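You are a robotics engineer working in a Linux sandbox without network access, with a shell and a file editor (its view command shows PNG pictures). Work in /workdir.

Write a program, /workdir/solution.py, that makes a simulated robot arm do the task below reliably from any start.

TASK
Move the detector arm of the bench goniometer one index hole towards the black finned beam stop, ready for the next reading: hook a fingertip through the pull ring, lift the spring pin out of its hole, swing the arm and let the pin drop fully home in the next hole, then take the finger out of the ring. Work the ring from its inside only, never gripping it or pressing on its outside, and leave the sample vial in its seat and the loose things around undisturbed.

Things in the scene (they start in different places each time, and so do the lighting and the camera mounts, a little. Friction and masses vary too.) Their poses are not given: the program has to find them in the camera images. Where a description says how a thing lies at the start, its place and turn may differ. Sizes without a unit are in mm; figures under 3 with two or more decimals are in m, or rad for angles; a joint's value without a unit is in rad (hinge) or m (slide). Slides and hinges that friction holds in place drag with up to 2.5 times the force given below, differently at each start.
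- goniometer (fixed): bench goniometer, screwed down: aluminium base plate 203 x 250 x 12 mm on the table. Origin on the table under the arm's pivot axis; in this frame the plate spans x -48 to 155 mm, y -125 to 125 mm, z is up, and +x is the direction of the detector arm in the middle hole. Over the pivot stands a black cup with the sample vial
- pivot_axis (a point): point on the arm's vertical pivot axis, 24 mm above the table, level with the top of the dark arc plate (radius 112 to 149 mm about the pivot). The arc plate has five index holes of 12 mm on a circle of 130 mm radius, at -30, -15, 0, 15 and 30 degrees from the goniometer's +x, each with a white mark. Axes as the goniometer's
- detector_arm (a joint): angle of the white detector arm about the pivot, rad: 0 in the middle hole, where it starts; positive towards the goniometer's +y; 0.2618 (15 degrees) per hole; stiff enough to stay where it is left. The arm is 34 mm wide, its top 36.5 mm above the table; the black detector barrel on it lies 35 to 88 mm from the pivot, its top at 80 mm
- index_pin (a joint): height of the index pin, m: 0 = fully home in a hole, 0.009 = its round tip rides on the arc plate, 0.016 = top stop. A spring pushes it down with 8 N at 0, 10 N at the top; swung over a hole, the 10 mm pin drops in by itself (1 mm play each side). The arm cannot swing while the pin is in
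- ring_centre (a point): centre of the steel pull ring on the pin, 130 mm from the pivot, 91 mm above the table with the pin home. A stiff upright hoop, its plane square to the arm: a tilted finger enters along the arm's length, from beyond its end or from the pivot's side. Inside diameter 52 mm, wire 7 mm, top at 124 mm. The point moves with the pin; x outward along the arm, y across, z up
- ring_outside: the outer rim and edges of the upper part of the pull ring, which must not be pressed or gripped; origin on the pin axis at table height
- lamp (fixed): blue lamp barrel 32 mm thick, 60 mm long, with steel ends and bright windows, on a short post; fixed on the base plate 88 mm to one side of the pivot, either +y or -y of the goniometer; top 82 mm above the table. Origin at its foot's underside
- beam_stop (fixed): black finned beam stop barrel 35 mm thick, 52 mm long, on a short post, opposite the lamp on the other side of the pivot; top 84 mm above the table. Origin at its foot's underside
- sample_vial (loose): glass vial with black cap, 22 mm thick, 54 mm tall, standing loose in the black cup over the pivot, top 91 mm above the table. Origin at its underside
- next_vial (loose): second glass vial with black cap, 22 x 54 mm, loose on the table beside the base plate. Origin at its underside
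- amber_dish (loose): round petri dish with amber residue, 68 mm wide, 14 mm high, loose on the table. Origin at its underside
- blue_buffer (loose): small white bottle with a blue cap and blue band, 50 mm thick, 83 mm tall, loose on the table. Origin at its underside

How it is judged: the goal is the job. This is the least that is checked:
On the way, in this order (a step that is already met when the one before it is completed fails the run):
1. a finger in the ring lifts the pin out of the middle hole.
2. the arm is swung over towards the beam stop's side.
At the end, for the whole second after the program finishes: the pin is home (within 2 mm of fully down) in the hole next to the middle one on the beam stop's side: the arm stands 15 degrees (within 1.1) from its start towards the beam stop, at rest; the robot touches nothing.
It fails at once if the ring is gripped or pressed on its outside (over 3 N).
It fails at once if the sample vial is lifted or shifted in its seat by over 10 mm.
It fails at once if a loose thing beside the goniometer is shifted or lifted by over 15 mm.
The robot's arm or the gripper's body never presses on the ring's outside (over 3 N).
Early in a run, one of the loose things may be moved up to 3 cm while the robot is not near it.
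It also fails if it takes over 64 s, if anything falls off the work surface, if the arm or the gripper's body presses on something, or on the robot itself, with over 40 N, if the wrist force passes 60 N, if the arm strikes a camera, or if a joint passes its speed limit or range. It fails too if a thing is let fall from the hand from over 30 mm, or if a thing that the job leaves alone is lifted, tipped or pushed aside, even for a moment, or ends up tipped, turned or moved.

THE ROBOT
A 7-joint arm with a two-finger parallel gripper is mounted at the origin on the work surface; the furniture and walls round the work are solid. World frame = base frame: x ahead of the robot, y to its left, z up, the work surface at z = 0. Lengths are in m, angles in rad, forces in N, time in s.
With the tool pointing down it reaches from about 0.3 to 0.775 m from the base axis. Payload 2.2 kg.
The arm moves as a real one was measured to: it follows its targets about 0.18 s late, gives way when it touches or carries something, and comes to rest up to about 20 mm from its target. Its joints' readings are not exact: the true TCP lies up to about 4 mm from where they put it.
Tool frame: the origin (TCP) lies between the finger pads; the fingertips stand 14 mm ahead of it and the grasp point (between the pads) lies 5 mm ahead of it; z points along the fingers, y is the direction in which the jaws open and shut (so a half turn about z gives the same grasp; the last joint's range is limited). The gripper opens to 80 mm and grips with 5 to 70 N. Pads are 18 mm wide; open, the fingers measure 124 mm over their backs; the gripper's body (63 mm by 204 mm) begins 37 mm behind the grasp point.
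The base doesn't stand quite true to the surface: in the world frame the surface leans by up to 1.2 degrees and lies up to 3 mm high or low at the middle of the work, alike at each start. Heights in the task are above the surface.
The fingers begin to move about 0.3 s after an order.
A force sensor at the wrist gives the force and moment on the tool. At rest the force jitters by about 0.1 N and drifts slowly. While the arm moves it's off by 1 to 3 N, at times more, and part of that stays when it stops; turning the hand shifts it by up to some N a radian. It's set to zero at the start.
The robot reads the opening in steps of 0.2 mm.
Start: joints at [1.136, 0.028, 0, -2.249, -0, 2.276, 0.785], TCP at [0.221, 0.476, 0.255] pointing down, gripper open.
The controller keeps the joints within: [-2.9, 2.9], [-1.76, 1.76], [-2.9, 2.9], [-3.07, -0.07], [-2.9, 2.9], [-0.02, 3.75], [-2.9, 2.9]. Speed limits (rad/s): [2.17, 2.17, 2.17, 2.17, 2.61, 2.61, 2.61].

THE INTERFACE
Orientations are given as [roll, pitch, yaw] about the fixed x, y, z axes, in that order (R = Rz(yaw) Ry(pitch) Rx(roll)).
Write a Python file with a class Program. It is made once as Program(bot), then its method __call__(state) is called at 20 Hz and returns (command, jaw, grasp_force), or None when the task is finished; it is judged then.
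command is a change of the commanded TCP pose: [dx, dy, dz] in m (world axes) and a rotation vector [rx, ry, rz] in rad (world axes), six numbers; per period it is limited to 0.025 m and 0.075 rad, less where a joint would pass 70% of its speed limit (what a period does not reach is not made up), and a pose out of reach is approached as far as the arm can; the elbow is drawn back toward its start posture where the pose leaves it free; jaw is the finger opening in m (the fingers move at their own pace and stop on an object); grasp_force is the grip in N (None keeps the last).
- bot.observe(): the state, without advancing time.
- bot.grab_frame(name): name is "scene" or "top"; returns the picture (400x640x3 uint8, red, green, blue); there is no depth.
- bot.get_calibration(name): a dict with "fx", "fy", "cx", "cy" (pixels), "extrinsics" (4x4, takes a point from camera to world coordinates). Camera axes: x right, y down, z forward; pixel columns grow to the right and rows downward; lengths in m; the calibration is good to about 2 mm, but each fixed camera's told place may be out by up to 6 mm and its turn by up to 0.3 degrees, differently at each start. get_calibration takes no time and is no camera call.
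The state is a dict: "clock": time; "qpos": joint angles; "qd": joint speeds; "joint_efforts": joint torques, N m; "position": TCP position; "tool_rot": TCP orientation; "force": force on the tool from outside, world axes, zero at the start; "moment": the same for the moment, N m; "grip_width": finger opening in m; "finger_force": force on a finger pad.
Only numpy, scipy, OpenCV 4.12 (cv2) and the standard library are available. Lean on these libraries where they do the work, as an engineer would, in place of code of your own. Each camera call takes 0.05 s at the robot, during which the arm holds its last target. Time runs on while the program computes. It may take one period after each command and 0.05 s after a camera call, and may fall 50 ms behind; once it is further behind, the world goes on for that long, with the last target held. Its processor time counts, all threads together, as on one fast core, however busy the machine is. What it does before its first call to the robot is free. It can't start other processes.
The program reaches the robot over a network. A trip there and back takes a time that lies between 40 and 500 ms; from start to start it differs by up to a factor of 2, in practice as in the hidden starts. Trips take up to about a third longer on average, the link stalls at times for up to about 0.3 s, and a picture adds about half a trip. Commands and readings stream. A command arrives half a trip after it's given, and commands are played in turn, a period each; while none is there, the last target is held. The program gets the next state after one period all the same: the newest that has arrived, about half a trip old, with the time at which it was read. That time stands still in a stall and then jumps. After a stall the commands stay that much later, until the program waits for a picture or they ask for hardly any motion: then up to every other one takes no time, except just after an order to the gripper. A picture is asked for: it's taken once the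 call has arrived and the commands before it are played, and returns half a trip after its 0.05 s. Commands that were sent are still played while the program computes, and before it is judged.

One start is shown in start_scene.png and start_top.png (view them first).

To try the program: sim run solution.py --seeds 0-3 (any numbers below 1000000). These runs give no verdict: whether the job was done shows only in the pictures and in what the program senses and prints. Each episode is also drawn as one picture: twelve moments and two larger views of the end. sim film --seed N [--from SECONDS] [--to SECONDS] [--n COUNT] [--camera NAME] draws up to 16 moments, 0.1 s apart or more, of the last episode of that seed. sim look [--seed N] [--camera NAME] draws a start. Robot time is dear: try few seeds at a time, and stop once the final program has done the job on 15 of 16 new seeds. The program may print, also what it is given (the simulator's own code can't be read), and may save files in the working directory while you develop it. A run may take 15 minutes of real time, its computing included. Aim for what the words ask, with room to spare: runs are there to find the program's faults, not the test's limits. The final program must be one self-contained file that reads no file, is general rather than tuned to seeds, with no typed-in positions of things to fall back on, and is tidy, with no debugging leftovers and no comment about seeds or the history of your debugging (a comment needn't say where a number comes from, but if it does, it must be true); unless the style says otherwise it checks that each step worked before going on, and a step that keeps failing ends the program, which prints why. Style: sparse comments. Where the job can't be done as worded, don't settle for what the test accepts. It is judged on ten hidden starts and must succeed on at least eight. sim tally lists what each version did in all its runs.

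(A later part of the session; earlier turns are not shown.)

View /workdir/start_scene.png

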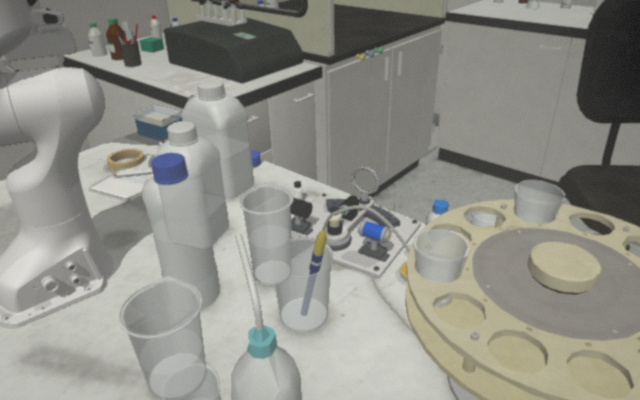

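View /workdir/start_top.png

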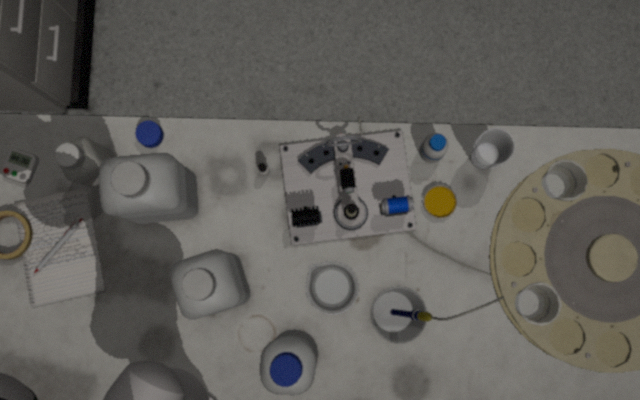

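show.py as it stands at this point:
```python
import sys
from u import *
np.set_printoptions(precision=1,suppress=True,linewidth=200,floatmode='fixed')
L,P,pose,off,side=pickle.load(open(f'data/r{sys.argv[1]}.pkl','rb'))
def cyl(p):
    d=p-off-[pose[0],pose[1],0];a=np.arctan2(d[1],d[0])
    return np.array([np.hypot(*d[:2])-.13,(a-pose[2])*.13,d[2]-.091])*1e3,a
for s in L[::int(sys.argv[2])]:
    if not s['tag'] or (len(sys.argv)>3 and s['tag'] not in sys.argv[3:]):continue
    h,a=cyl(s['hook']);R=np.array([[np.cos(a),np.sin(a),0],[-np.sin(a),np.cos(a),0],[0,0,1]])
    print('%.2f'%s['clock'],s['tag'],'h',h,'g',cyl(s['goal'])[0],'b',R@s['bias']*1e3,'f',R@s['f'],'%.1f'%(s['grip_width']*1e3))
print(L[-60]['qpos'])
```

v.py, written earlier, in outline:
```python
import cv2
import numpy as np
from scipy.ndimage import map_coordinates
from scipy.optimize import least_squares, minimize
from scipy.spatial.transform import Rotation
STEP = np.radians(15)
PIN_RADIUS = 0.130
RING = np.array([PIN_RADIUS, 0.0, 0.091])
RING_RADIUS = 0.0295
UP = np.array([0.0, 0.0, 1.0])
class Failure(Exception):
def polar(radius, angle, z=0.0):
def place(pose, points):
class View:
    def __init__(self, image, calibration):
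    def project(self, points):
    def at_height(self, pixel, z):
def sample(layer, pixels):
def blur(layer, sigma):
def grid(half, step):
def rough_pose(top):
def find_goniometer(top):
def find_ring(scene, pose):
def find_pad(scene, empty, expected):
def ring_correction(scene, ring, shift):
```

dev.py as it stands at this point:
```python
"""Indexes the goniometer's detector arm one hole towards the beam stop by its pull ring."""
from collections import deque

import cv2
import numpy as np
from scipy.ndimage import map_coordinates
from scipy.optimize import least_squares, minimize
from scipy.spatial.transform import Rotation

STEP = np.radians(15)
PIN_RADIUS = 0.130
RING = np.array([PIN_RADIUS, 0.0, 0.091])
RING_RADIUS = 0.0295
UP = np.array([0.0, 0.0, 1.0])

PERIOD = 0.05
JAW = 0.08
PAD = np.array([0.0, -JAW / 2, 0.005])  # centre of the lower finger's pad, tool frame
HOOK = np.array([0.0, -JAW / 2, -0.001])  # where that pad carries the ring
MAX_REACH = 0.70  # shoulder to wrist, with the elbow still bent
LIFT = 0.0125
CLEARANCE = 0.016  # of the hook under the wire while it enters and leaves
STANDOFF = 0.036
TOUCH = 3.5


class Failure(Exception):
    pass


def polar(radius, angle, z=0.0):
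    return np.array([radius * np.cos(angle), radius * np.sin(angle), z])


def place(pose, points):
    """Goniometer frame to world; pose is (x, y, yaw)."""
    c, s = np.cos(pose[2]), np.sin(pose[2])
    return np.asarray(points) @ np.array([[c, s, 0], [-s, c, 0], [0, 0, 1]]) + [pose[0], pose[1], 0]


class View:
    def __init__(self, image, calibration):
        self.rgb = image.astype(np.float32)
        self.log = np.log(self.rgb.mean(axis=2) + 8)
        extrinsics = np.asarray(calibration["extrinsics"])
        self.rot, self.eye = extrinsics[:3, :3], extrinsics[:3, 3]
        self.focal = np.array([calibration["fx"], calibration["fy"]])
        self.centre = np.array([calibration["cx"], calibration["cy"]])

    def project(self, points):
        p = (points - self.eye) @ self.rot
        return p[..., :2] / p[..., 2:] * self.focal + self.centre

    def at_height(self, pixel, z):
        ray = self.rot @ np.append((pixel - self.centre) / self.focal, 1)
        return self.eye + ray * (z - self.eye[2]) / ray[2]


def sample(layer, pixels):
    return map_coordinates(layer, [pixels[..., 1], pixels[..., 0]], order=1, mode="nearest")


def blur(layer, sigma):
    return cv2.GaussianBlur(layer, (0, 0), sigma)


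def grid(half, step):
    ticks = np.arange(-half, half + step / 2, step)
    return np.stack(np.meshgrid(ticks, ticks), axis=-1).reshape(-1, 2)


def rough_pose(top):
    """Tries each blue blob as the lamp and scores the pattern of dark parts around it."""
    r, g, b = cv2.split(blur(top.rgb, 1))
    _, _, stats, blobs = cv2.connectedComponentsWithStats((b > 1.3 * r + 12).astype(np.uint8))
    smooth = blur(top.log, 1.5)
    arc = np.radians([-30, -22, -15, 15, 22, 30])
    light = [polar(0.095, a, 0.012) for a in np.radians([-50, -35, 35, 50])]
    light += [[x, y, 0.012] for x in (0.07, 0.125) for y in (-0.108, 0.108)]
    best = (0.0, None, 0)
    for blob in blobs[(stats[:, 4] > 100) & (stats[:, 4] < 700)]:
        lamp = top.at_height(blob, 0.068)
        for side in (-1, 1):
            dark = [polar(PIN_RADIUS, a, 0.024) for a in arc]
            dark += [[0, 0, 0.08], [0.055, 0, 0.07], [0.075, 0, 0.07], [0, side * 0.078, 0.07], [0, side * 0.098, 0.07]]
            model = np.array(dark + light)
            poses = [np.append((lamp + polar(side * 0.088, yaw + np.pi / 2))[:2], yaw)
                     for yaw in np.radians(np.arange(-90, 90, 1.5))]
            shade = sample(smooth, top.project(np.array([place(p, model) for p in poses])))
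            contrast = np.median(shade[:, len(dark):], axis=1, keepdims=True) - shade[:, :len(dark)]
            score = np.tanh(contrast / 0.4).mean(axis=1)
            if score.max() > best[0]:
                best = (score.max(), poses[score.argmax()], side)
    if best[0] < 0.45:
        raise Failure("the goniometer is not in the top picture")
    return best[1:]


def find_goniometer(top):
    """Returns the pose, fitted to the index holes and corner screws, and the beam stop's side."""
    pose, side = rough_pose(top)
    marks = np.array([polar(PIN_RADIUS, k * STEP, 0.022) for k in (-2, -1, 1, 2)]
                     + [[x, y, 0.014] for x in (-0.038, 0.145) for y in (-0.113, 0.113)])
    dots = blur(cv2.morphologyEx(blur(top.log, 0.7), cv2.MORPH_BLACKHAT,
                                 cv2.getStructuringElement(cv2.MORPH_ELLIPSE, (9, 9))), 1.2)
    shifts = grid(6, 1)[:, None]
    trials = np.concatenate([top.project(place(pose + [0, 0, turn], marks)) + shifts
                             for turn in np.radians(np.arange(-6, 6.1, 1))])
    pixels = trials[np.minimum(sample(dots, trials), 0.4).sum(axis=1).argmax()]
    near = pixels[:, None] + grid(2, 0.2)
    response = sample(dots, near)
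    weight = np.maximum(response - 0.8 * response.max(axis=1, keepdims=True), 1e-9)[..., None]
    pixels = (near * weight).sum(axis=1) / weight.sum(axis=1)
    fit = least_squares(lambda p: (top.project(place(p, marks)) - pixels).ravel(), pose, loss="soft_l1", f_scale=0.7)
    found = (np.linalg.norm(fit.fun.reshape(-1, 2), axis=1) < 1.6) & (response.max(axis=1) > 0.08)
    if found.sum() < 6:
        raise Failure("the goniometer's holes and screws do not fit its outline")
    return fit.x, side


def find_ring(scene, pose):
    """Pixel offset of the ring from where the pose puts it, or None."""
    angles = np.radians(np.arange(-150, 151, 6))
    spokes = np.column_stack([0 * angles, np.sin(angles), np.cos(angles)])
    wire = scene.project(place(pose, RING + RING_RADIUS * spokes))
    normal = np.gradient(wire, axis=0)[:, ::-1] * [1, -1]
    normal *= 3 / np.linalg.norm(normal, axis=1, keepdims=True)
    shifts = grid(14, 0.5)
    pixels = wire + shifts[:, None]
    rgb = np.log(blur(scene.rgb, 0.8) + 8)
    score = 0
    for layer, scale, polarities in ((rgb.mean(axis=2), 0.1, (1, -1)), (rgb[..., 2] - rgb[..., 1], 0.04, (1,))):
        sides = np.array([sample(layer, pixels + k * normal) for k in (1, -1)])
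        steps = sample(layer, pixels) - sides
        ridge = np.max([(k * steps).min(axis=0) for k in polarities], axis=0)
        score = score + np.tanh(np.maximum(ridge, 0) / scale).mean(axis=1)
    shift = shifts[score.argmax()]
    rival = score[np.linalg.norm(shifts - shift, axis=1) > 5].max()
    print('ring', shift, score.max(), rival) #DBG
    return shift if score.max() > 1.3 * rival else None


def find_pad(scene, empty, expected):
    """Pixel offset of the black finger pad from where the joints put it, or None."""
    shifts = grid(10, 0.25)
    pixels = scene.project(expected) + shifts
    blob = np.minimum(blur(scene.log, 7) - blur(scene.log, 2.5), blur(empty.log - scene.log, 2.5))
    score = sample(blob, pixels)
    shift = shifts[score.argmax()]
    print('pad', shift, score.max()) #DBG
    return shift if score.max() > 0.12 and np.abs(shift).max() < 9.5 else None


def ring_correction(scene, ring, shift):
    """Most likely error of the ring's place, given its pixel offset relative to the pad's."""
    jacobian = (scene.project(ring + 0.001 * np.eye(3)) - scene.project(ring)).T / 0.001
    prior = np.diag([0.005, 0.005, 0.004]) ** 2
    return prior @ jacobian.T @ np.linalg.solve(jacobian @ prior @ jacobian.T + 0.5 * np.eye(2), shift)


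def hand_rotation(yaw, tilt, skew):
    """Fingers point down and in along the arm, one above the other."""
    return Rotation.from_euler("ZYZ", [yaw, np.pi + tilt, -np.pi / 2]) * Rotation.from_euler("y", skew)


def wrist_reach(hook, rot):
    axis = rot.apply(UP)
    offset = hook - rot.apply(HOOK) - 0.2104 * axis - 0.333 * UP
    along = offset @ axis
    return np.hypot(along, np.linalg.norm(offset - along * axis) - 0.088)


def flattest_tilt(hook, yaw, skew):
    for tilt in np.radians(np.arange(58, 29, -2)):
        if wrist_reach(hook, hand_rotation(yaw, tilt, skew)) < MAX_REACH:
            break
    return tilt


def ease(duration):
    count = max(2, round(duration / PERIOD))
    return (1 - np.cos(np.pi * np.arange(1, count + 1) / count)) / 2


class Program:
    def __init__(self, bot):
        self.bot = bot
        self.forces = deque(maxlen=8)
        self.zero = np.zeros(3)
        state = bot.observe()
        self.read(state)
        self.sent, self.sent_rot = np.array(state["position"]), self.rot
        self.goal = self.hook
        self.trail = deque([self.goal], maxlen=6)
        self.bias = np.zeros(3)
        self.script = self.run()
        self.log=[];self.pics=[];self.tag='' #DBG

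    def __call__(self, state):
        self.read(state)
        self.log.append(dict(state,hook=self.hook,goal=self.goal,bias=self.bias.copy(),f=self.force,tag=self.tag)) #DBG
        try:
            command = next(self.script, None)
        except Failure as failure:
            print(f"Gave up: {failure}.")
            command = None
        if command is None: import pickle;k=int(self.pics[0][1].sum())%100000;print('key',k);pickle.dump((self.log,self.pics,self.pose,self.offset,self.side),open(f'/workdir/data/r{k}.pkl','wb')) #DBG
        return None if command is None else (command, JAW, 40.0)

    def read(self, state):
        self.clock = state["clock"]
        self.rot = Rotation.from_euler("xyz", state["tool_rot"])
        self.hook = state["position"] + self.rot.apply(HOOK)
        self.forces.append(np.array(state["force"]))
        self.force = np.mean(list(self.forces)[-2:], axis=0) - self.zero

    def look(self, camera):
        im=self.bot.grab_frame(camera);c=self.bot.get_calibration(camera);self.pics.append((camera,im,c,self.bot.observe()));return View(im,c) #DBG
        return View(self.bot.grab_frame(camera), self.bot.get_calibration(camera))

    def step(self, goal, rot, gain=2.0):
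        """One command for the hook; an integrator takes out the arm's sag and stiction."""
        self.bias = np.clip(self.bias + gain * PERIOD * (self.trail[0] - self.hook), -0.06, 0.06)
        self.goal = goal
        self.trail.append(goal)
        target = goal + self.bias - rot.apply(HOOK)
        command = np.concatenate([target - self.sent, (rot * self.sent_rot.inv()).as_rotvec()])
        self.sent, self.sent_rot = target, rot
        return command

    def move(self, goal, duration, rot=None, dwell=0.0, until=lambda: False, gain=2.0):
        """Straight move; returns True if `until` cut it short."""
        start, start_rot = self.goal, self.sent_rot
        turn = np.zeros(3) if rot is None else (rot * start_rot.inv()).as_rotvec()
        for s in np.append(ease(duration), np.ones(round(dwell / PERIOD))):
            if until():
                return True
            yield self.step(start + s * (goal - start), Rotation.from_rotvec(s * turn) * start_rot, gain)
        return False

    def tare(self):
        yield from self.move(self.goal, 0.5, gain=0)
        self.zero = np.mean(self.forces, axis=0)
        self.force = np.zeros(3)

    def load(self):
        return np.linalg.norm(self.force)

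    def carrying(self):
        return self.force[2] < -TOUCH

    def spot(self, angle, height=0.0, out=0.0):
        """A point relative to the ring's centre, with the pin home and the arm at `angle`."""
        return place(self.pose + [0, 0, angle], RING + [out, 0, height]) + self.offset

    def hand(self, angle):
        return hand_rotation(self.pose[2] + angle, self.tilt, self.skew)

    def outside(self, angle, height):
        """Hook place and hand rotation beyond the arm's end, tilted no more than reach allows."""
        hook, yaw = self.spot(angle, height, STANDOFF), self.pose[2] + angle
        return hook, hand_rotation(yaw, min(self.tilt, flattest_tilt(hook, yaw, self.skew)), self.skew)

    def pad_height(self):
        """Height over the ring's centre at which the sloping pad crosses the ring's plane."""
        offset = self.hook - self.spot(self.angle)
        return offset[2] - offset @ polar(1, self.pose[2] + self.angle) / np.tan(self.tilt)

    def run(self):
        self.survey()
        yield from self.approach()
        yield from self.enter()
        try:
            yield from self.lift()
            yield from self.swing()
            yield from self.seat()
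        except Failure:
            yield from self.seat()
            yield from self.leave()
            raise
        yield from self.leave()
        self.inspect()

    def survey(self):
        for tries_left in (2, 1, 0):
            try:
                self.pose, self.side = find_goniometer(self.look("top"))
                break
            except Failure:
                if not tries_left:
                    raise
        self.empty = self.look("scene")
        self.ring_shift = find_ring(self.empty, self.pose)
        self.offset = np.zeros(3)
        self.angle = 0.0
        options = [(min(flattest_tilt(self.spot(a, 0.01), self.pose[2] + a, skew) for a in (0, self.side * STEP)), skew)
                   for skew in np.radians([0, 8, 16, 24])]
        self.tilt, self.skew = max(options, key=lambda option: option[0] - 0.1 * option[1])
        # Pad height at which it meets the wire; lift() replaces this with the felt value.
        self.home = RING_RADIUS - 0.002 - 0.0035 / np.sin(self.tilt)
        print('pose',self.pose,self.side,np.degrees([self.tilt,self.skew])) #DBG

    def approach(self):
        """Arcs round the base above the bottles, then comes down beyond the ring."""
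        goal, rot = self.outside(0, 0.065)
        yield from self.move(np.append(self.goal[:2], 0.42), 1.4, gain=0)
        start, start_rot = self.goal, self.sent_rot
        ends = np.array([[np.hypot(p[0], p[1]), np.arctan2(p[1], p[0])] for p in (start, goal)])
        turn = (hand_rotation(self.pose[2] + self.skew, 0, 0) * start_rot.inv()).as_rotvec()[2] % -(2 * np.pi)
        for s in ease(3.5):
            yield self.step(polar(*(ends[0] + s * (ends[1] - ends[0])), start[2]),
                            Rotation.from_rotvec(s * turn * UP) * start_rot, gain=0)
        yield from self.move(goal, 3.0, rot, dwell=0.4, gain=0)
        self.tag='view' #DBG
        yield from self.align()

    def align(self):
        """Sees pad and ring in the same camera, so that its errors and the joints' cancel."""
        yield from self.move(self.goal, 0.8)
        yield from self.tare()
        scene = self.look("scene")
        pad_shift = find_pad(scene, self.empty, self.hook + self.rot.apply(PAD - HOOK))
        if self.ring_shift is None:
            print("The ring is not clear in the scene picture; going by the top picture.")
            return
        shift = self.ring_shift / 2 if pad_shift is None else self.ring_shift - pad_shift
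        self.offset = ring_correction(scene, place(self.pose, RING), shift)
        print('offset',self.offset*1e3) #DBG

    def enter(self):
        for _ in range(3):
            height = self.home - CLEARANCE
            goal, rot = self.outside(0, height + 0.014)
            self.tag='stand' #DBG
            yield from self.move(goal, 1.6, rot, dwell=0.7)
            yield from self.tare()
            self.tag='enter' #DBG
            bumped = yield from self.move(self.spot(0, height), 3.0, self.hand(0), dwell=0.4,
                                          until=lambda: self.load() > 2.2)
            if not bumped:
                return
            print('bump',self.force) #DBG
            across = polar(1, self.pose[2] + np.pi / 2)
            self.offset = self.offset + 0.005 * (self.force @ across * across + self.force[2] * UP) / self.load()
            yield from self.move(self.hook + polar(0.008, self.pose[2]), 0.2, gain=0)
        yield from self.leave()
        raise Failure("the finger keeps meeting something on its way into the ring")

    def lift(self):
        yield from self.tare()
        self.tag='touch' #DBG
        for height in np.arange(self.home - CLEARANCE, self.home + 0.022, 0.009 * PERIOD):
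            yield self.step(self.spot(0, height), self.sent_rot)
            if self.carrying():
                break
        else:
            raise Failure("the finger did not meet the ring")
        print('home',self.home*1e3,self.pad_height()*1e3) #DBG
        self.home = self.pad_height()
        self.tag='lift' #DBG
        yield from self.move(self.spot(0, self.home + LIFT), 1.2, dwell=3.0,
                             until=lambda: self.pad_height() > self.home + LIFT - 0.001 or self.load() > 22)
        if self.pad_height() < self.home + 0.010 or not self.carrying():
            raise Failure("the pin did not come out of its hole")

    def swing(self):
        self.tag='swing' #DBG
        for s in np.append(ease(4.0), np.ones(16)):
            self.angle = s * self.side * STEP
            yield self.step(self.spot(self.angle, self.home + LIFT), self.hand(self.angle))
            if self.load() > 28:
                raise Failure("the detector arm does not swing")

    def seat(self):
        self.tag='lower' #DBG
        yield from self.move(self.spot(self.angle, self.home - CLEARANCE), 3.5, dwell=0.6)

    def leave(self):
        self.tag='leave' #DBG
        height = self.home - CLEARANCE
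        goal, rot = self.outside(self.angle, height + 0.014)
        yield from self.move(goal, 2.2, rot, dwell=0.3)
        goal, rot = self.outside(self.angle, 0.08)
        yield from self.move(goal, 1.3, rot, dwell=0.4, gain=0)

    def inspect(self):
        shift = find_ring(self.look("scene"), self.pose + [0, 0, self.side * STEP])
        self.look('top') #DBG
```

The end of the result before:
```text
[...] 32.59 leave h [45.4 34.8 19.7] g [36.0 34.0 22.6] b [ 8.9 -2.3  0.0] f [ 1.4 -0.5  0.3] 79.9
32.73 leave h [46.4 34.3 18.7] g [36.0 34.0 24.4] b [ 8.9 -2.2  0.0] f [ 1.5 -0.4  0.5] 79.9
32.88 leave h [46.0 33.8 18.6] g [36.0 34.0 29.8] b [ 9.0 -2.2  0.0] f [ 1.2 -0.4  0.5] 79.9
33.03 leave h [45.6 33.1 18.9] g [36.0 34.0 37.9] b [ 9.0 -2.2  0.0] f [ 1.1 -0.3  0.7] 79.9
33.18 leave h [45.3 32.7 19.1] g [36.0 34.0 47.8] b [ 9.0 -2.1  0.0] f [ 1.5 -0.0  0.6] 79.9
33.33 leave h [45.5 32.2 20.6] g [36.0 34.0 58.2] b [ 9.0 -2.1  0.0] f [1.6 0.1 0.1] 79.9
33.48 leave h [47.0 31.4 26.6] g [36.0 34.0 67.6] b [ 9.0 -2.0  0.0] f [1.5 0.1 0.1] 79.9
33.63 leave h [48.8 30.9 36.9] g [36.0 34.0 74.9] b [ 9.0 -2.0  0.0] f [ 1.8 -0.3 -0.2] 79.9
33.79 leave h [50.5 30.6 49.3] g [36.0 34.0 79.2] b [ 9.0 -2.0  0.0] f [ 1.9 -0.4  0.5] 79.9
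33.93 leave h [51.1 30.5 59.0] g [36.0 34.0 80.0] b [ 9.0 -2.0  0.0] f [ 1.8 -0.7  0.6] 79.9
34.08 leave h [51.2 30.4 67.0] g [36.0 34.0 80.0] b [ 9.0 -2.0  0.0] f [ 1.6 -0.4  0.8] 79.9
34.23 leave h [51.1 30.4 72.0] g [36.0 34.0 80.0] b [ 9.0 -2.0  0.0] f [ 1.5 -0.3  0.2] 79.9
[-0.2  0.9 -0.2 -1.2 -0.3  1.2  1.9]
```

```bash
cd /workdir; python3 - <<'E'
s=open('dev.py').read()
a=s.index("    def lift(self):");b=s.index("    def swing(self):")
s=s[:a]+'''    def feel_ring(self):
        """Raises the finger until it bears on the wire, too lightly to lift the pin."""
        yield from self.tare()
        self.tag='touch' #DBG
        if not (yield from self.creep(self.spot(self.angle, self.home + 0.022), self.carrying)):
            raise Failure("the finger did not meet the ring")
        print('felt %.1f (%.1f)'%(self.pad_height()*1e3,self.home*1e3),self.force.round(1)) #DBG
        return self.pad_height()

    def lift(self):
        self.home = yield from self.feel_ring()
        self.tag='lift' #DBG
        yield from self.move(self.spot(0, self.home + LIFT), 0.8, dwell=3.5,
                             until=lambda: self.pad_height() > self.home + LIFT - 0.001 or self.load() > 22)
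        if self.pad_height() < self.home + 0.010 or not self.carrying():
            raise Failure("the pin did not come out of its hole")

'''+s[b:]
a=s.index("    def seat(self):");b=s.index("    def leave(self):")
s=s[:a]+'''    def lower(self):
        self.tag='lower' #DBG
        middle = self.spot(self.angle, self.home - CLEARANCE)
        yield from self.creep(middle, lambda: not self.carrying(), speed=0.007)
        print('released %.1f'%(self.pad_height()*1e3)) #DBG
        yield from self.move(middle, 1.5, dwell=0.6)

    def nudge(self, direction):
        """Pushes the ring sideways from inside; True if the pin holds the arm."""
        across = direction * polar(1, self.pose[2] + self.angle + np.pi / 2)
        middle = self.spot(self.angle, self.home - CLEARANCE)
        self.tag='nudge' #DBG
        held = yield from self.creep(middle + 0.034 * across, lambda: self.force @ across < -LOCKED)
        print('nudge',held,'%.1f'%((self.hook-middle)@across*1e3),self.force.round(1)) #DBG
        yield from self.creep(middle, lambda: self.force @ across > -TOUCH, speed=0.03)
        yield from self.move(middle, 1.0)
        return held

    def seat(self):
        yield from self.lower()
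        yield from self.tare()
        yield from self.nudge(self.side)
        yield from self.nudge(-self.side)
        yield from self.move(self.goal, 0.6)
        yield from self.feel_ring()
        yield from self.lower()

'''+s[b:]
s=s.replace("""            yield from self.seat()
            yield from self.leave()
            raise""","""            yield from self.lower()
            yield from self.leave()
            raise""")
s=s.replace("    def tare(self):",'''    def creep(self, goal, until, speed=0.01):
        """Steady move that stops where the hook is once `until` holds; returns whether it did."""
        count = max(2, round(np.linalg.norm(goal - self.goal) / speed / PERIOD))
        for point in [*np.linspace(self.goal, goal, count), *[goal] * 20]:
            if until():
                self.halt()
                return True
            yield self.step(point, self.sent_rot)
        return False

    def halt(self):
        self.bias = self.bias + self.goal - self.hook
        self.goal = self.hook
        self.trail.extend([self.goal] * self.trail.maxlen)

    def tare(self):''')
s=s.replace("TOUCH = 3.5\n","TOUCH = 3.5\nLOCKED = 6.0\n")
open('dev.py','w').write(s)
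E
sim run dev.py --seeds 0; python3 show.py 13602 4 lower nudge touch leave
```

```text
seed 0: ran (52.63 s, 0.16 s of it while the program computed)
  peaks (forces smoothed over 0.04 s; joint_speed as a share of its limit): {'wrist_N': 10.9, 'joint_speed': 0.25}
  printed:
    ring [ 0.5 -0.5] 1.0529524 0.39804772
    pose [ 0.3747985  -0.30351645 -0.21792321] 1 [58.  0.]
    pad [ 0.5  -0.75] 0.3622429
    offset [-0.24380098 -0.1722812  -0.36293701]
    felt 24.6 (23.4) [-0.3 -0.2 -3.8]
    released 27.3
    nudge True 11.0 [ 4.7 -5.9 -1.6]
    nudge True 26.5 [-0.7  6.   0.1]
    felt 25.2 (24.6) [ 2.8 -0.6 -3.6]
    released 25.2
    ring [ 0.5 -1. ] 1.2380056 0.31642032
    key 13602
seed 0 drawn, picture: /workdir/pics/film_7_0.png
1 run
16.89 touch h [-1.8  1.3  7.4] g [0.0 0.0 7.9] b [-2.7 -1.1  2.8] f [ 0.1  0.0 -0.1] 79.9
17.08 touch h [-1.8  1.3  7.4] g [0.0 0.0 9.9] b [-2.0 -1.7  2.8] f [0.1 0.0 0.0] 79.9
17.28 touch h [-2.0  1.2  7.5] g [ 0.0  0.0 11.9] b [-1.3 -2.2  3.1] f [ 0.1 -0.0 -0.0] 79.9
17.48 touch h [-2.6  1.1  7.9] g [ 0.0  0.0 14.0] b [-0.4 -2.6  4.1] f [ 0.1 -0.3 -0.4] 79.9
17.69 touch h [-2.4  1.0 10.0] g [ 0.0  0.0 16.0] b [ 0.7 -3.1  5.6] f [-0.3 -0.2 -0.7] 79.9
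17.88 touch h [-1.3  1.0 13.5] g [ 0.0  0.0 18.0] b [ 1.5 -3.5  6.9] f [-0.2  0.2 -0.3] 79.9
18.09 touch h [-0.2  0.7 17.3] g [ 0.0  0.0 20.0] b [ 1.8 -3.8  7.4] f [ 0.0 -0.1  0.2] 79.9
18.28 touch h [ 0.5  0.3 19.9] g [ 0.0  0.0 22.1] b [ 1.8 -4.0  7.3] f [ 0.1 -0.4 -0.3] 79.9
18.48 touch h [ 0.8 -0.1 21.5] g [ 0.0  0.0 24.1] b [ 1.6 -4.1  7.2] f [ 0.0 -0.4 -0.0] 79.9
18.68 touch h [ 0.9 -0.4 22.6] g [ 0.0  0.0 26.1] b [ 1.3 -4.0  7.3] f [-0.1 -0.2 -0.0] 79.9
18.88 touch h [ 0.8 -0.7 23.4] g [ 0.0  0.0 28.1] b [ 0.9 -3.8  7.9] f [-0.0 -0.1 -0.1] 79.9
19.08 touch h [ 0.9 -0.8 24.7] g [ 0.0  0.0 30.2] b [ 0.6 -3.5  8.9] f [ 0.1 -0.4 -1.2] 79.9
19.29 touch h [ 0.9 -0.8 25.0] g [ 0.0  0.0 32.2] b [ 0.3 -3.1 10.3] f [-0.0 -0.2 -2.4] 80.1
26.08 lower h [-0.4 35.4 38.2] g [ 0.0 34.0 36.0] b [-1.4 -1.3 25.0] f [ 0.5 -0.5 -9.8] 80.1
26.28 lower h [-0.4 35.4 38.5] g [ 0.0 34.0 34.6] b [-1.2 -1.8 24.5] f [  0.5  -0.2 -10.0] 80.1
26.49 lower h [-0.4 35.3 38.5] g [ 0.0 34.0 33.2] b [-1.1 -2.3 23.4] f [ 0.7 -0.1 -9.8] 80.1
26.68 lower h [-0.1 35.0 38.2] g [ 0.0 34.0 31.8] b [-1.0 -2.8 21.8] f [ 0.9 -0.0 -9.7] 80.1
26.88 lower h [-0.1 34.9 37.4] g [ 0.0 34.0 30.3] b [-0.9 -3.2 19.8] f [ 0.9 -0.0 -9.5] 80.1
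26.92 lower h [-0.1 34.9 37.2] g [ 0.0 34.0 28.9] b [-0.9 -3.6 17.6] f [ 1.1  0.2 -9.6] 80.1
27.28 lower h [-0.0 34.9 33.9] g [ 0.0 34.0 27.5] b [-0.9 -3.9 15.4] f [ 1.9  0.7 -9.4] 80.1
27.48 lower h [ 0.1 34.5 31.2] g [ 0.0 34.0 26.1] b [-0.9 -4.2 13.7] f [ 2.2  0.6 -7.9] 80.1
27.68 lower h [ 0.1 34.3 28.6] g [ 0.0 34.0 24.6] b [-0.9 -4.3 12.5] f [ 1.9  1.0 -8.1] 80.1
27.88 lower h [ 0.1 34.1 27.3] g [ 0.0 34.0 23.2] b [-1.0 -4.4 11.8] f [ 2.6  0.8 -4.6] 80.1
28.08 lower h [ 0.1 34.0 27.3] g [ 0.0 34.0 21.8] b [-1.0 -4.5 10.7] f [ 2.5  0.7 -4.3] 80.1
28.28 lower h [ 0.0 33.5 27.5] g [ 0.1 33.7 27.2] b [-1.1 -4.1  3.6] f [ 2.6  0.5 -2.6] 80.1
28.42 lower h [-0.1 33.1 27.6] g [ 0.1 33.8 25.6] b [-1.1 -3.9  3.5] f [ 2.6  0.4 -1.5] 80.1
28.68 lower h [-0.5 32.3 27.8] g [ 0.1 33.8 22.7] b [-1.0 -3.7  3.3] f [ 2.6  0.3 -1.2] 80.1
28.89 lower h [-0.5 32.2 27.8] g [ 0.1 33.9 19.0] b [-0.7 -3.1  2.3] f [ 2.5  0.3 -0.7] 80.1
29.08 lower h [-0.9 31.9 27.2] g [ 0.0 33.9 15.1] b [-0.5 -2.4  0.1] f [ 1.7 -0.0  0.3] 79.9
29.28 lower h [-1.4 31.8 24.0] g [ 0.0 34.0 11.7] b [-0.0 -1.6 -3.0] f [ 1.3 -0.5  0.0] 79.9
29.48 lower h [-1.7 31.7 18.1] g [ 0.0 34.0  9.4] b [ 0.6 -0.7 -5.9] f [ 1.6 -0.2  0.4] 79.9
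29.68 lower h [-1.9 32.1 11.5] g [ 0.0 34.0  8.6] b [ 1.3  0.2 -7.6] f [ 1.3 -0.1 -0.4] 79.9
29.89 lower h [-2.0 33.2  5.5] g [ 0.0 34.0  8.6] b [ 2.1  0.8 -7.6] f [1.5 0.2 0.0] 79.9
30.09 lower h [-2.0 34.2  2.0] g [ 0.0 34.0  8.6] b [ 2.9  0.9 -5.7] f [ 1.5 -0.5  0.2] 79.9
30.15 lower h [-1.9 34.5  1.6] g [ 0.0 34.0  8.6] b [ 3.7  0.8 -3.0] f [ 1.4 -0.3  0.4] 79.9
30.49 lower h [-1.8 34.8  1.4] g [ 0.0 34.0  8.6] b [ 3.7  0.8 -3.0] f [ 1.5 -0.8  0.6] 79.9
30.68 lower h [-1.7 34.8  1.5] g [ 0.0 34.0  8.6] b [ 3.7  0.8 -3.0] f [ 1.3 -0.8  0.6] 79.9
30.88 nudge h [-1.7 34.9  1.5] g [ 0.0 34.5  8.6] b [ 4.0  0.6 -1.6] f [-0.0  0.1  0.1] 79.9
31.08 nudge h [-1.3 34.9  1.7] g [ 0.0 36.6  8.6] b [4.6 0.3 1.2] f [-0.1  0.2 -0.1] 79.9
31.27 nudge h [ 0.5 36.0  2.4] g [ 0.1 38.6  8.6] b [4.9 0.1 3.9] f [ 0.5  0.7 -0.6] 79.9
31.49 nudge h [ 2.5 37.5  3.9] g [ 0.2 40.6  8.6] b [4.4 0.1 6.2] f [ 0.0  0.3 -0.4] 79.9
31.68 nudge h [ 4.1 38.3  6.1] g [ 0.3 42.6  8.6] b [3.2 0.5 7.8] f [ 0.1  0.6 -0.4] 79.9
31.82 nudge h [ 5.1 38.8  7.5] g [ 0.4 44.7  8.6] b [1.5 1.4 8.5] f [ 0.4  0.5 -0.2] 79.9
32.08 nudge h [ 6.5 40.3  9.3] g [ 0.6 46.7  8.6] b [-0.6  3.0  8.8] f [ 0.4  0.6 -0.3] 79.9
32.28 nudge h [ 5.7 41.9  9.6] g [ 0.8 48.7  8.6] b [-2.9  4.6  8.4] f [ 0.3  0.4 -0.6] 79.9
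32.48 nudge h [ 4.3 44.2 10.0] g [ 1.1 50.7  8.6] b [-4.6  6.3  8.0] f [ 2.2 -2.7 -2.5] 80.1
32.68 nudge h [ 4.1 44.4 10.0] g [ 1.3 52.7  8.6] b [-5.9  8.2  7.4] f [ 3.4 -4.2 -1.9] 80.1
32.88 nudge h [ 4.0 44.7 10.1] g [ 1.7 54.7  8.6] b [-7.2 10.8  6.9] f [ 3.8 -5.9 -1.6] 80.1
33.08 nudge h [ 4.0 45.0 10.1] g [ 2.8 41.7  9.7] b [-10.1  22.1   5.2] f [ 4.4 -7.8 -1.2] 80.1
33.28 nudge h [ 3.9 45.1 10.2] g [ 0.5 35.6  8.8] b [-10.1  22.0   5.2] f [ 5.5 -9.1 -1.2] 80.1
33.48 nudge h [ 3.7 44.9 10.3] g [ 0.0 34.0  8.6] b [-10.7  20.3   4.9] f [ 6.8 -6.4 -0.6] 80.1
33.69 nudge h [ 2.3 44.6 10.1] g [ 0.0 34.0  8.6] b [-12.0  16.5   4.4] f [ 6.5 -4.3 -0.2] 80.1
33.88 nudge h [ 2.2 44.5 10.1] g [ 2.3 44.5 10.1] b [-15.5   2.8   2.4] f [ 6.7 -3.6 -0.4] 80.1
34.08 nudge h [ 1.3 43.9 10.0] g [ 1.9 43.0  9.9] b [-15.4   2.8   2.4] f [ 5.5 -1.4  1.2] 80.1
34.28 nudge h [-0.4 43.0  9.6] g [ 1.2 40.2  9.5] b [-14.8   3.0   2.5] f [ 4.2 -0.8  1.5] 79.9
34.48 nudge h [-5.4 41.5  7.8] g [ 0.5 36.9  9.0] b [-13.3   3.0   2.8] f [ 0.6 -0.2  0.3] 79.9
34.69 nudge h [-9.0 40.4  6.1] g [ 0.1 34.6  8.7] b [-10.0   2.3   3.8] f [ 0.1  0.7 -0.0] 79.9
34.88 nudge h [-9.6 39.4  6.2] g [ 0.0 34.0  8.6] b [-6.1  0.9  5.0] f [0.3 0.7 0.0] 79.9
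35.08 nudge h [-9.2 39.0  7.2] g [ 0.0 32.0  8.6] b [-2.3 -1.0  5.9] f [ 0.4  0.5 -0.6] 79.9
35.28 nudge h [-6.4 37.4 11.4] g [ 0.1 30.0  8.6] b [ 1.1 -3.0  5.9] f [-0.2  0.5 -0.2] 79.9
35.48 nudge h [-3.0 33.6 13.4] g [ 0.1 27.9  8.6] b [ 3.2 -4.6  4.3] f [-0.1  0.1 -0.3] 79.9
35.68 nudge h [-0.5 29.5 11.7] g [ 0.3 25.9  8.6] b [ 4.2 -5.4  2.6] f [ 0.2  0.5 -0.4] 79.9
35.88 nudge h [ 1.1 26.1  9.0] g [ 0.4 23.9  8.6] b [ 4.3 -5.5  1.8] f [-0.4  0.6 -0.2] 79.9
36.09 nudge h [ 1.9 23.5  7.2] g [ 0.6 21.9  8.6] b [ 4.0 -5.1  1.9] f [0.0 0.6 0.2] 79.9
36.28 nudge h [ 2.2 21.7  7.0] g [ 0.8 19.9  8.6] b [ 3.4 -4.8  2.5] f [ 0.2  0.6 -0.4] 79.9
36.48 nudge h [ 2.0 20.1  7.7] g [ 1.0 17.9  8.6] b [ 2.8 -4.5  3.1] f [-0.0  0.7 -0.4] 79.9
36.68 nudge h [ 1.8 18.5  8.3] g [ 1.3 15.9  8.6] b [ 2.4 -4.4  3.3] f [-0.1  0.7 -0.4] 79.9
36.88 nudge h [ 1.5 16.8  8.8] g [ 1.6 13.9  8.6] b [ 2.2 -4.5  3.4] f [-0.0  0.7 -0.2] 79.9
37.08 nudge h [ 1.4 14.9  8.9] g [ 1.9 11.9  8.6] b [ 2.3 -4.7  3.3] f [ 0.1  0.5 -0.5] 79.9
37.27 nudge h [ 1.5 13.0  8.8] g [ 2.3 10.0  8.6] b [ 2.4 -4.9  3.2] f [ 0.1  0.3 -0.2] 79.9
37.48 nudge h [ 1.7 11.2  8.6] g [2.7 8.0 8.6] b [ 2.6 -5.0  3.2] f [ 0.0  1.1 -0.2] 79.9
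37.68 nudge h [ 1.9 11.0  8.7] g [3.1 6.1 8.6] b [ 2.8 -5.6  3.2] f [-0.5  1.7 -0.2] 79.9
37.88 nudge h [2.1 9.5 8.7] g [3.5 4.1 8.6] b [ 3.2 -6.8  3.1] f [-0.8  1.9  0.1] 79.9
38.08 nudge h [2.4 8.6 8.8] g [4.0 2.2 8.6] b [ 3.5 -8.0  3.1] f [-1.3  3.8 -0.0] 79.9
38.28 nudge h [2.4 8.0 8.8] g [4.4 0.8 8.6] b [ 4.0 -9.8  3.0] f [-1.4  5.3 -0.1] 79.9
38.48 nudge h [2.5 7.7 8.8] g [2.2 9.3 8.8] b [  6.1 -18.2   2.8] f [-1.9  6.8  0.2] 79.9
38.68 nudge h [3.8 7.4 9.1] g [ 1.2 15.4  8.7] b [  5.9 -18.1   2.7] f [-2.1  7.5  0.0] 79.9
38.88 nudge h [3.9 7.6 9.2] g [ 0.5 21.6  8.7] b [  5.1 -17.0   2.6] f [-2.0  6.3  0.4] 79.9
39.09 nudge h [4.1 8.1 9.2] g [ 0.1 27.8  8.6] b [  3.8 -13.7   2.4] f [-1.7  3.3  0.0] 79.9
39.28 nudge h [4.3 9.8 8.7] g [3.8 9.6 9.1] b [-2.4  8.5  1.8] f [-0.2  0.5 -0.5] 79.9
39.48 nudge h [ 3.7 15.1  6.4] g [ 2.5 15.1  9.0] b [-2.0  7.1  2.4] f [-0.2  0.5 -0.4] 79.9
39.69 nudge h [ 2.8 18.8  6.0] g [ 1.1 23.0  8.8] b [-1.8  4.5  3.6] f [ 0.4  0.7 -0.3] 79.9
39.88 nudge h [ 1.6 21.9  7.3] g [ 0.3 30.2  8.7] b [-1.8  3.0  4.7] f [ 0.2  0.5 -0.5] 79.9
40.08 nudge h [ 0.5 26.8  9.0] g [ 0.0 33.9  8.6] b [-1.7  3.2  5.0] f [-0.1  0.5 -1.0] 79.9
40.28 nudge h [-0.1 31.8  9.8] g [ 0.0 34.0  8.6] b [-1.6  4.1  4.7] f [ 0.1  0.6 -0.4] 79.9
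40.48 nudge h [-0.6 34.0 10.0] g [ 0.0 34.0  8.6] b [-1.4  4.5  4.2] f [ 0.2  0.6 -0.3] 79.9
40.68 nudge h [-1.1 34.3  9.5] g [ 0.0 34.0  8.6] b [-1.1  4.4  3.7] f [ 0.2  0.6 -0.3] 79.9
40.88 nudge h [-1.2 34.5  9.1] g [ 0.0 34.0  8.6] b [-1.0  4.4  3.6] f [ 0.0  0.9 -0.3] 79.9
41.08 nudge h [-1.1 34.7  9.1] g [ 0.0 34.0  8.6] b [-0.9  4.4  3.6] f [-0.0  0.9 -0.3] 79.9
41.28 touch h [-1.1 34.7  9.1] g [ 0.0 34.0  8.6] b [-0.8  4.3  3.6] f [ 0.1 -0.1 -0.1] 79.9
41.48 touch h [-1.0 34.8  9.0] g [ 0.0 34.0 10.6] b [-0.4  4.1  3.4] f [ 0.1  0.1 -0.0] 79.9
41.68 touch h [-1.0 34.7  9.2] g [ 0.0 34.0 12.7] b [-0.0  3.8  3.4] f [-0.0  0.1 -0.2] 79.9
41.88 touch h [-0.5 34.6 10.5] g [ 0.0 34.0 14.7] b [0.3 3.5 3.9] f [-0.0 -0.2 -0.1] 79.9
42.08 touch h [ 0.3 34.4 12.5] g [ 0.0 34.0 16.7] b [0.4 3.3 4.5] f [ 0.2 -0.4 -0.5] 79.9
42.28 touch h [ 1.2 34.1 14.6] g [ 0.0 34.0 18.7] b [0.1 3.2 5.2] f [ 0.3 -0.4 -0.3] 79.9
42.48 touch h [ 2.0 33.9 16.8] g [ 0.0 34.0 20.8] b [-0.5  3.2  5.8] f [ 0.2 -0.6 -0.3] 79.9
42.68 touch h [ 2.9 33.6 19.0] g [ 0.0 34.0 22.8] b [-1.5  3.3  6.3] f [ 0.4 -0.5 -0.2] 79.9
42.88 touch h [ 2.9 33.6 21.2] g [ 0.0 34.0 24.8] b [-2.7  3.5  6.8] f [ 0.5 -0.1 -0.2] 79.9
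43.08 touch h [ 2.1 33.9 23.5] g [ 0.0 34.0 26.8] b [-3.7  3.6  7.2] f [ 0.2 -0.3 -0.2] 79.9
43.28 touch h [ 1.1 34.2 25.8] g [ 0.0 34.0 28.9] b [-4.4  3.7  7.5] f [ 0.8 -0.4 -1.8] 80.1
43.48 touch h [ 0.9 34.3 25.8] g [ 0.0 34.0 30.9] b [-4.8  3.6  8.0] f [ 2.9 -0.6 -3.4] 80.1
43.68 lower h [ 0.9 34.3 25.9] g [ 0.9 34.3 25.1] b [-5.8  3.3 13.9] f [ 2.4 -0.7 -4.6] 80.1
43.88 lower h [ 0.9 34.3 25.9] g [ 0.8 34.3 23.7] b [-5.8  3.3 13.8] f [ 2.6 -0.7 -4.9] 80.1
44.08 lower h [ 0.9 34.3 25.9] g [ 0.7 34.2 22.2] b [-5.8  3.3 13.4] f [ 2.9 -0.9 -4.5] 80.1
44.28 lower h [ 0.8 34.3 25.8] g [ 0.6 34.2 20.8] b [-5.8  3.3 12.5] f [ 3.2 -0.8 -4.3] 80.1
44.48 lower h [ 0.8 34.3 25.7] g [ 0.6 34.2 19.4] b [-5.9  3.3 11.0] f [ 3.3 -0.7 -3.3] 80.1
44.68 lower h [ 0.7 34.3 25.6] g [ 0.8 34.3 25.0] b [-6.1  3.1  4.6] f [ 3.3 -0.9 -2.0] 80.1
44.89 lower h [ 0.7 34.3 25.4] g [ 0.7 34.3 22.9] b [-6.1  3.1  4.7] f [ 3.2 -0.8 -1.3] 80.1
45.09 lower h [ 0.4 34.4 25.1] g [ 0.5 34.2 19.8] b [-6.0  3.1  4.4] f [ 2.7 -1.4 -0.6] 80.1
45.28 lower h [-1.0 34.8 23.8] g [ 0.4 34.2 16.3] b [-5.8  3.0  3.6] f [ 1.6 -1.5 -0.3] 79.9
45.48 lower h [-3.4 35.4 21.3] g [ 0.2 34.1 12.9] b [-4.8  2.8  2.1] f [ 0.4 -1.1 -0.3] 79.9
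45.68 lower h [-5.4 35.9 18.6] g [ 0.1 34.1 10.2] b [-3.1  2.2  0.2] f [-0.1 -0.6 -0.2] 79.9
45.88 lower h [-5.7 36.1 15.7] g [ 0.0 34.0  8.8] b [-0.8  1.5 -1.8] f [ 0.1 -0.4 -0.0] 79.9
46.08 lower h [-5.9 36.3 11.9] g [ 0.0 34.0  8.6] b [ 1.5  0.6 -3.5] f [ 0.1 -0.4 -0.1] 79.9
46.28 lower h [-6.4 36.7  8.1] g [ 0.0 34.0  8.6] b [ 3.9 -0.4 -4.2] f [ 0.2 -0.5 -0.2] 79.9
46.48 lower h [-5.4 36.5  6.3] g [ 0.0 34.0  8.6] b [ 6.4 -1.4 -3.6] f [ 0.0 -0.0 -0.6] 79.9
46.68 leave h [-2.1 35.4  5.5] g [ 0.2 34.0  8.7] b [ 8.1 -2.2 -2.6] f [ 0.2 -0.4 -0.2] 79.9
46.88 leave h [ 1.4 34.3  5.1] g [ 1.6 34.0  9.2] b [ 8.4 -2.5 -1.3] f [ 0.2 -0.1 -0.0] 79.9
47.08 leave h [ 4.6 33.5  5.3] g [ 4.4 34.0 10.3] b [ 7.5 -2.4  0.2] f [ 0.0 -0.1 -0.1] 79.9
47.28 leave h [ 6.6 33.2  7.1] g [ 8.3 34.0 11.8] b [ 6.1 -2.1  1.6] f [ 0.1  0.1 -0.1] 79.9
47.49 leave h [ 8.6 33.0 10.0] g [12.9 34.0 13.6] b [ 5.1 -1.7  2.6] f [ 0.1 -0.5 -0.2] 79.9
47.68 leave h [11.0 32.8 13.1] g [18.0 34.0 15.6] b [ 4.9 -1.2  2.9] f [ 0.1 -0.5 -0.1] 79.9
47.88 leave h [14.4 32.9 15.9] g [23.1 34.0 17.6] b [ 5.4 -0.7  2.8] f [ 0.4 -0.0 -0.1] 79.9
48.08 leave h [19.2 33.2 18.3] g [27.7 34.0 19.4] b [ 6.4 -0.3  2.3] f [ 0.3 -0.3 -0.1] 79.9
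48.28 leave h [24.7 33.6 20.0] g [31.6 34.0 20.9] b [7.4 0.0 1.9] f [-0.2 -0.6 -0.2] 79.9
48.48 leave h [30.4 34.2 21.1] g [34.4 34.0 22.0] b [7.9 0.1 1.5] f [ 0.4 -0.5 -0.1] 79.9
48.67 leave h [35.3 34.7 21.7] g [35.8 34.0 22.5] b [ 7.7 -0.1  1.4] f [ 0.3 -0.7 -0.2] 79.9
48.88 leave h [39.3 35.1 21.9] g [36.0 34.0 22.6] b [ 6.7 -0.6  1.5] f [ 0.1 -0.2  0.1] 79.9
49.08 leave h [40.9 35.0 21.6] g [36.0 34.0 22.6] b [ 5.0 -1.1  1.8] f [ 0.3 -0.3  0.2] 79.9
49.28 leave h [40.5 34.3 21.5] g [36.0 34.0 25.9] b [ 5.0 -1.1  1.8] f [-0.1 -0.0  0.2] 79.9
49.49 leave h [40.0 33.7 21.5] g [36.0 34.0 35.0] b [ 5.0 -1.1  1.8] f [ 0.1 -0.3  0.2] 79.9
49.68 leave h [40.2 33.6 22.0] g [36.0 34.0 47.8] b [ 5.0 -1.1  1.8] f [ 0.1 -0.2 -0.2] 79.9
49.88 leave h [41.6 33.5 29.2] g [36.0 34.0 61.5] b [ 5.0 -1.1  1.8] f [ 0.1 -0.6 -0.5] 79.9
50.08 leave h [43.8 33.0 44.0] g [36.0 34.0 72.8] b [ 5.1 -1.0  1.8] f [ 0.9 -0.1 -0.1] 79.9
50.29 leave h [45.7 32.7 59.6] g [36.0 34.0 79.2] b [ 5.1 -1.0  1.8] f [ 0.4 -0.1  0.1] 79.9
50.48 leave h [46.7 32.5 69.9] g [36.0 34.0 80.0] b [ 5.1 -1.0  1.8] f [-0.1 -0.2 -0.3] 79.9
50.69 leave h [47.2 32.4 75.1] g [36.0 34.0 80.0] b [ 5.1 -1.0  1.8] f [ 0.1 -0.2  0.1] 79.9
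[-0.2  1.0 -0.2 -1.2 -0.3  1.2  1.9]
```

```bash
cd /workdir; sim film --seed 0 --from 33.2 --to 43.8 --n 3 --camera scene; python3 -c "
from v import *
import pickle
L,P=pickle.load(open('data/m1.pkl','rb'))
L2,P2,pose,off,side=pickle.load(open('data/r13602.pkl','rb'))
T=[]
for (n,im,c,s),ang in zip([P[2],P[4],P2[-1]],[0,0,STEP]):
    R=Rotation.from_euler('xyz',s['tool_rot']);v=View(im,c);w=s['grip_width']/2
    u=v.project(s['position']).astype(int)-[30,40];z=cv2.resize(np.clip(im[u[1]:u[1]+100,u[0]:u[0]+60,::-1]*1.6,0,255).astype(np.uint8),None,fx=10,fy=10,interpolation=cv2.INTER_CUBIC)
    def dr(p,col): cv2.polylines(z,[((v.project(p)-u+.5)*10).astype(np.int32)],True,col)
    for k in(-1,1): dr(s['position']+R.apply([[.009,k*w,.014],[-.009,k*w,.014],[-.009,k*w,-.004],[.009,k*w,-.004]]),(0,0,255))
    dr(s['position']+R.apply([[.018,.102,-.037],[-.018,.102,-.037],[-.028,.102,-.1],[.028,.102,-.1]]),(0,255,0))
    a=np.linspace(0,6.3,40);dr(place(pose+[0,0,ang],RING+RING_RADIUS*np.c_[0*a,np.sin(a),np.cos(a)]),(255,0,0))
    T.append(z)
cv2.imwrite('z.png',np.hstack(T))
"
```

View /workdir/z.png

```text
picture: /workdir/pics/part_0_0.png
```

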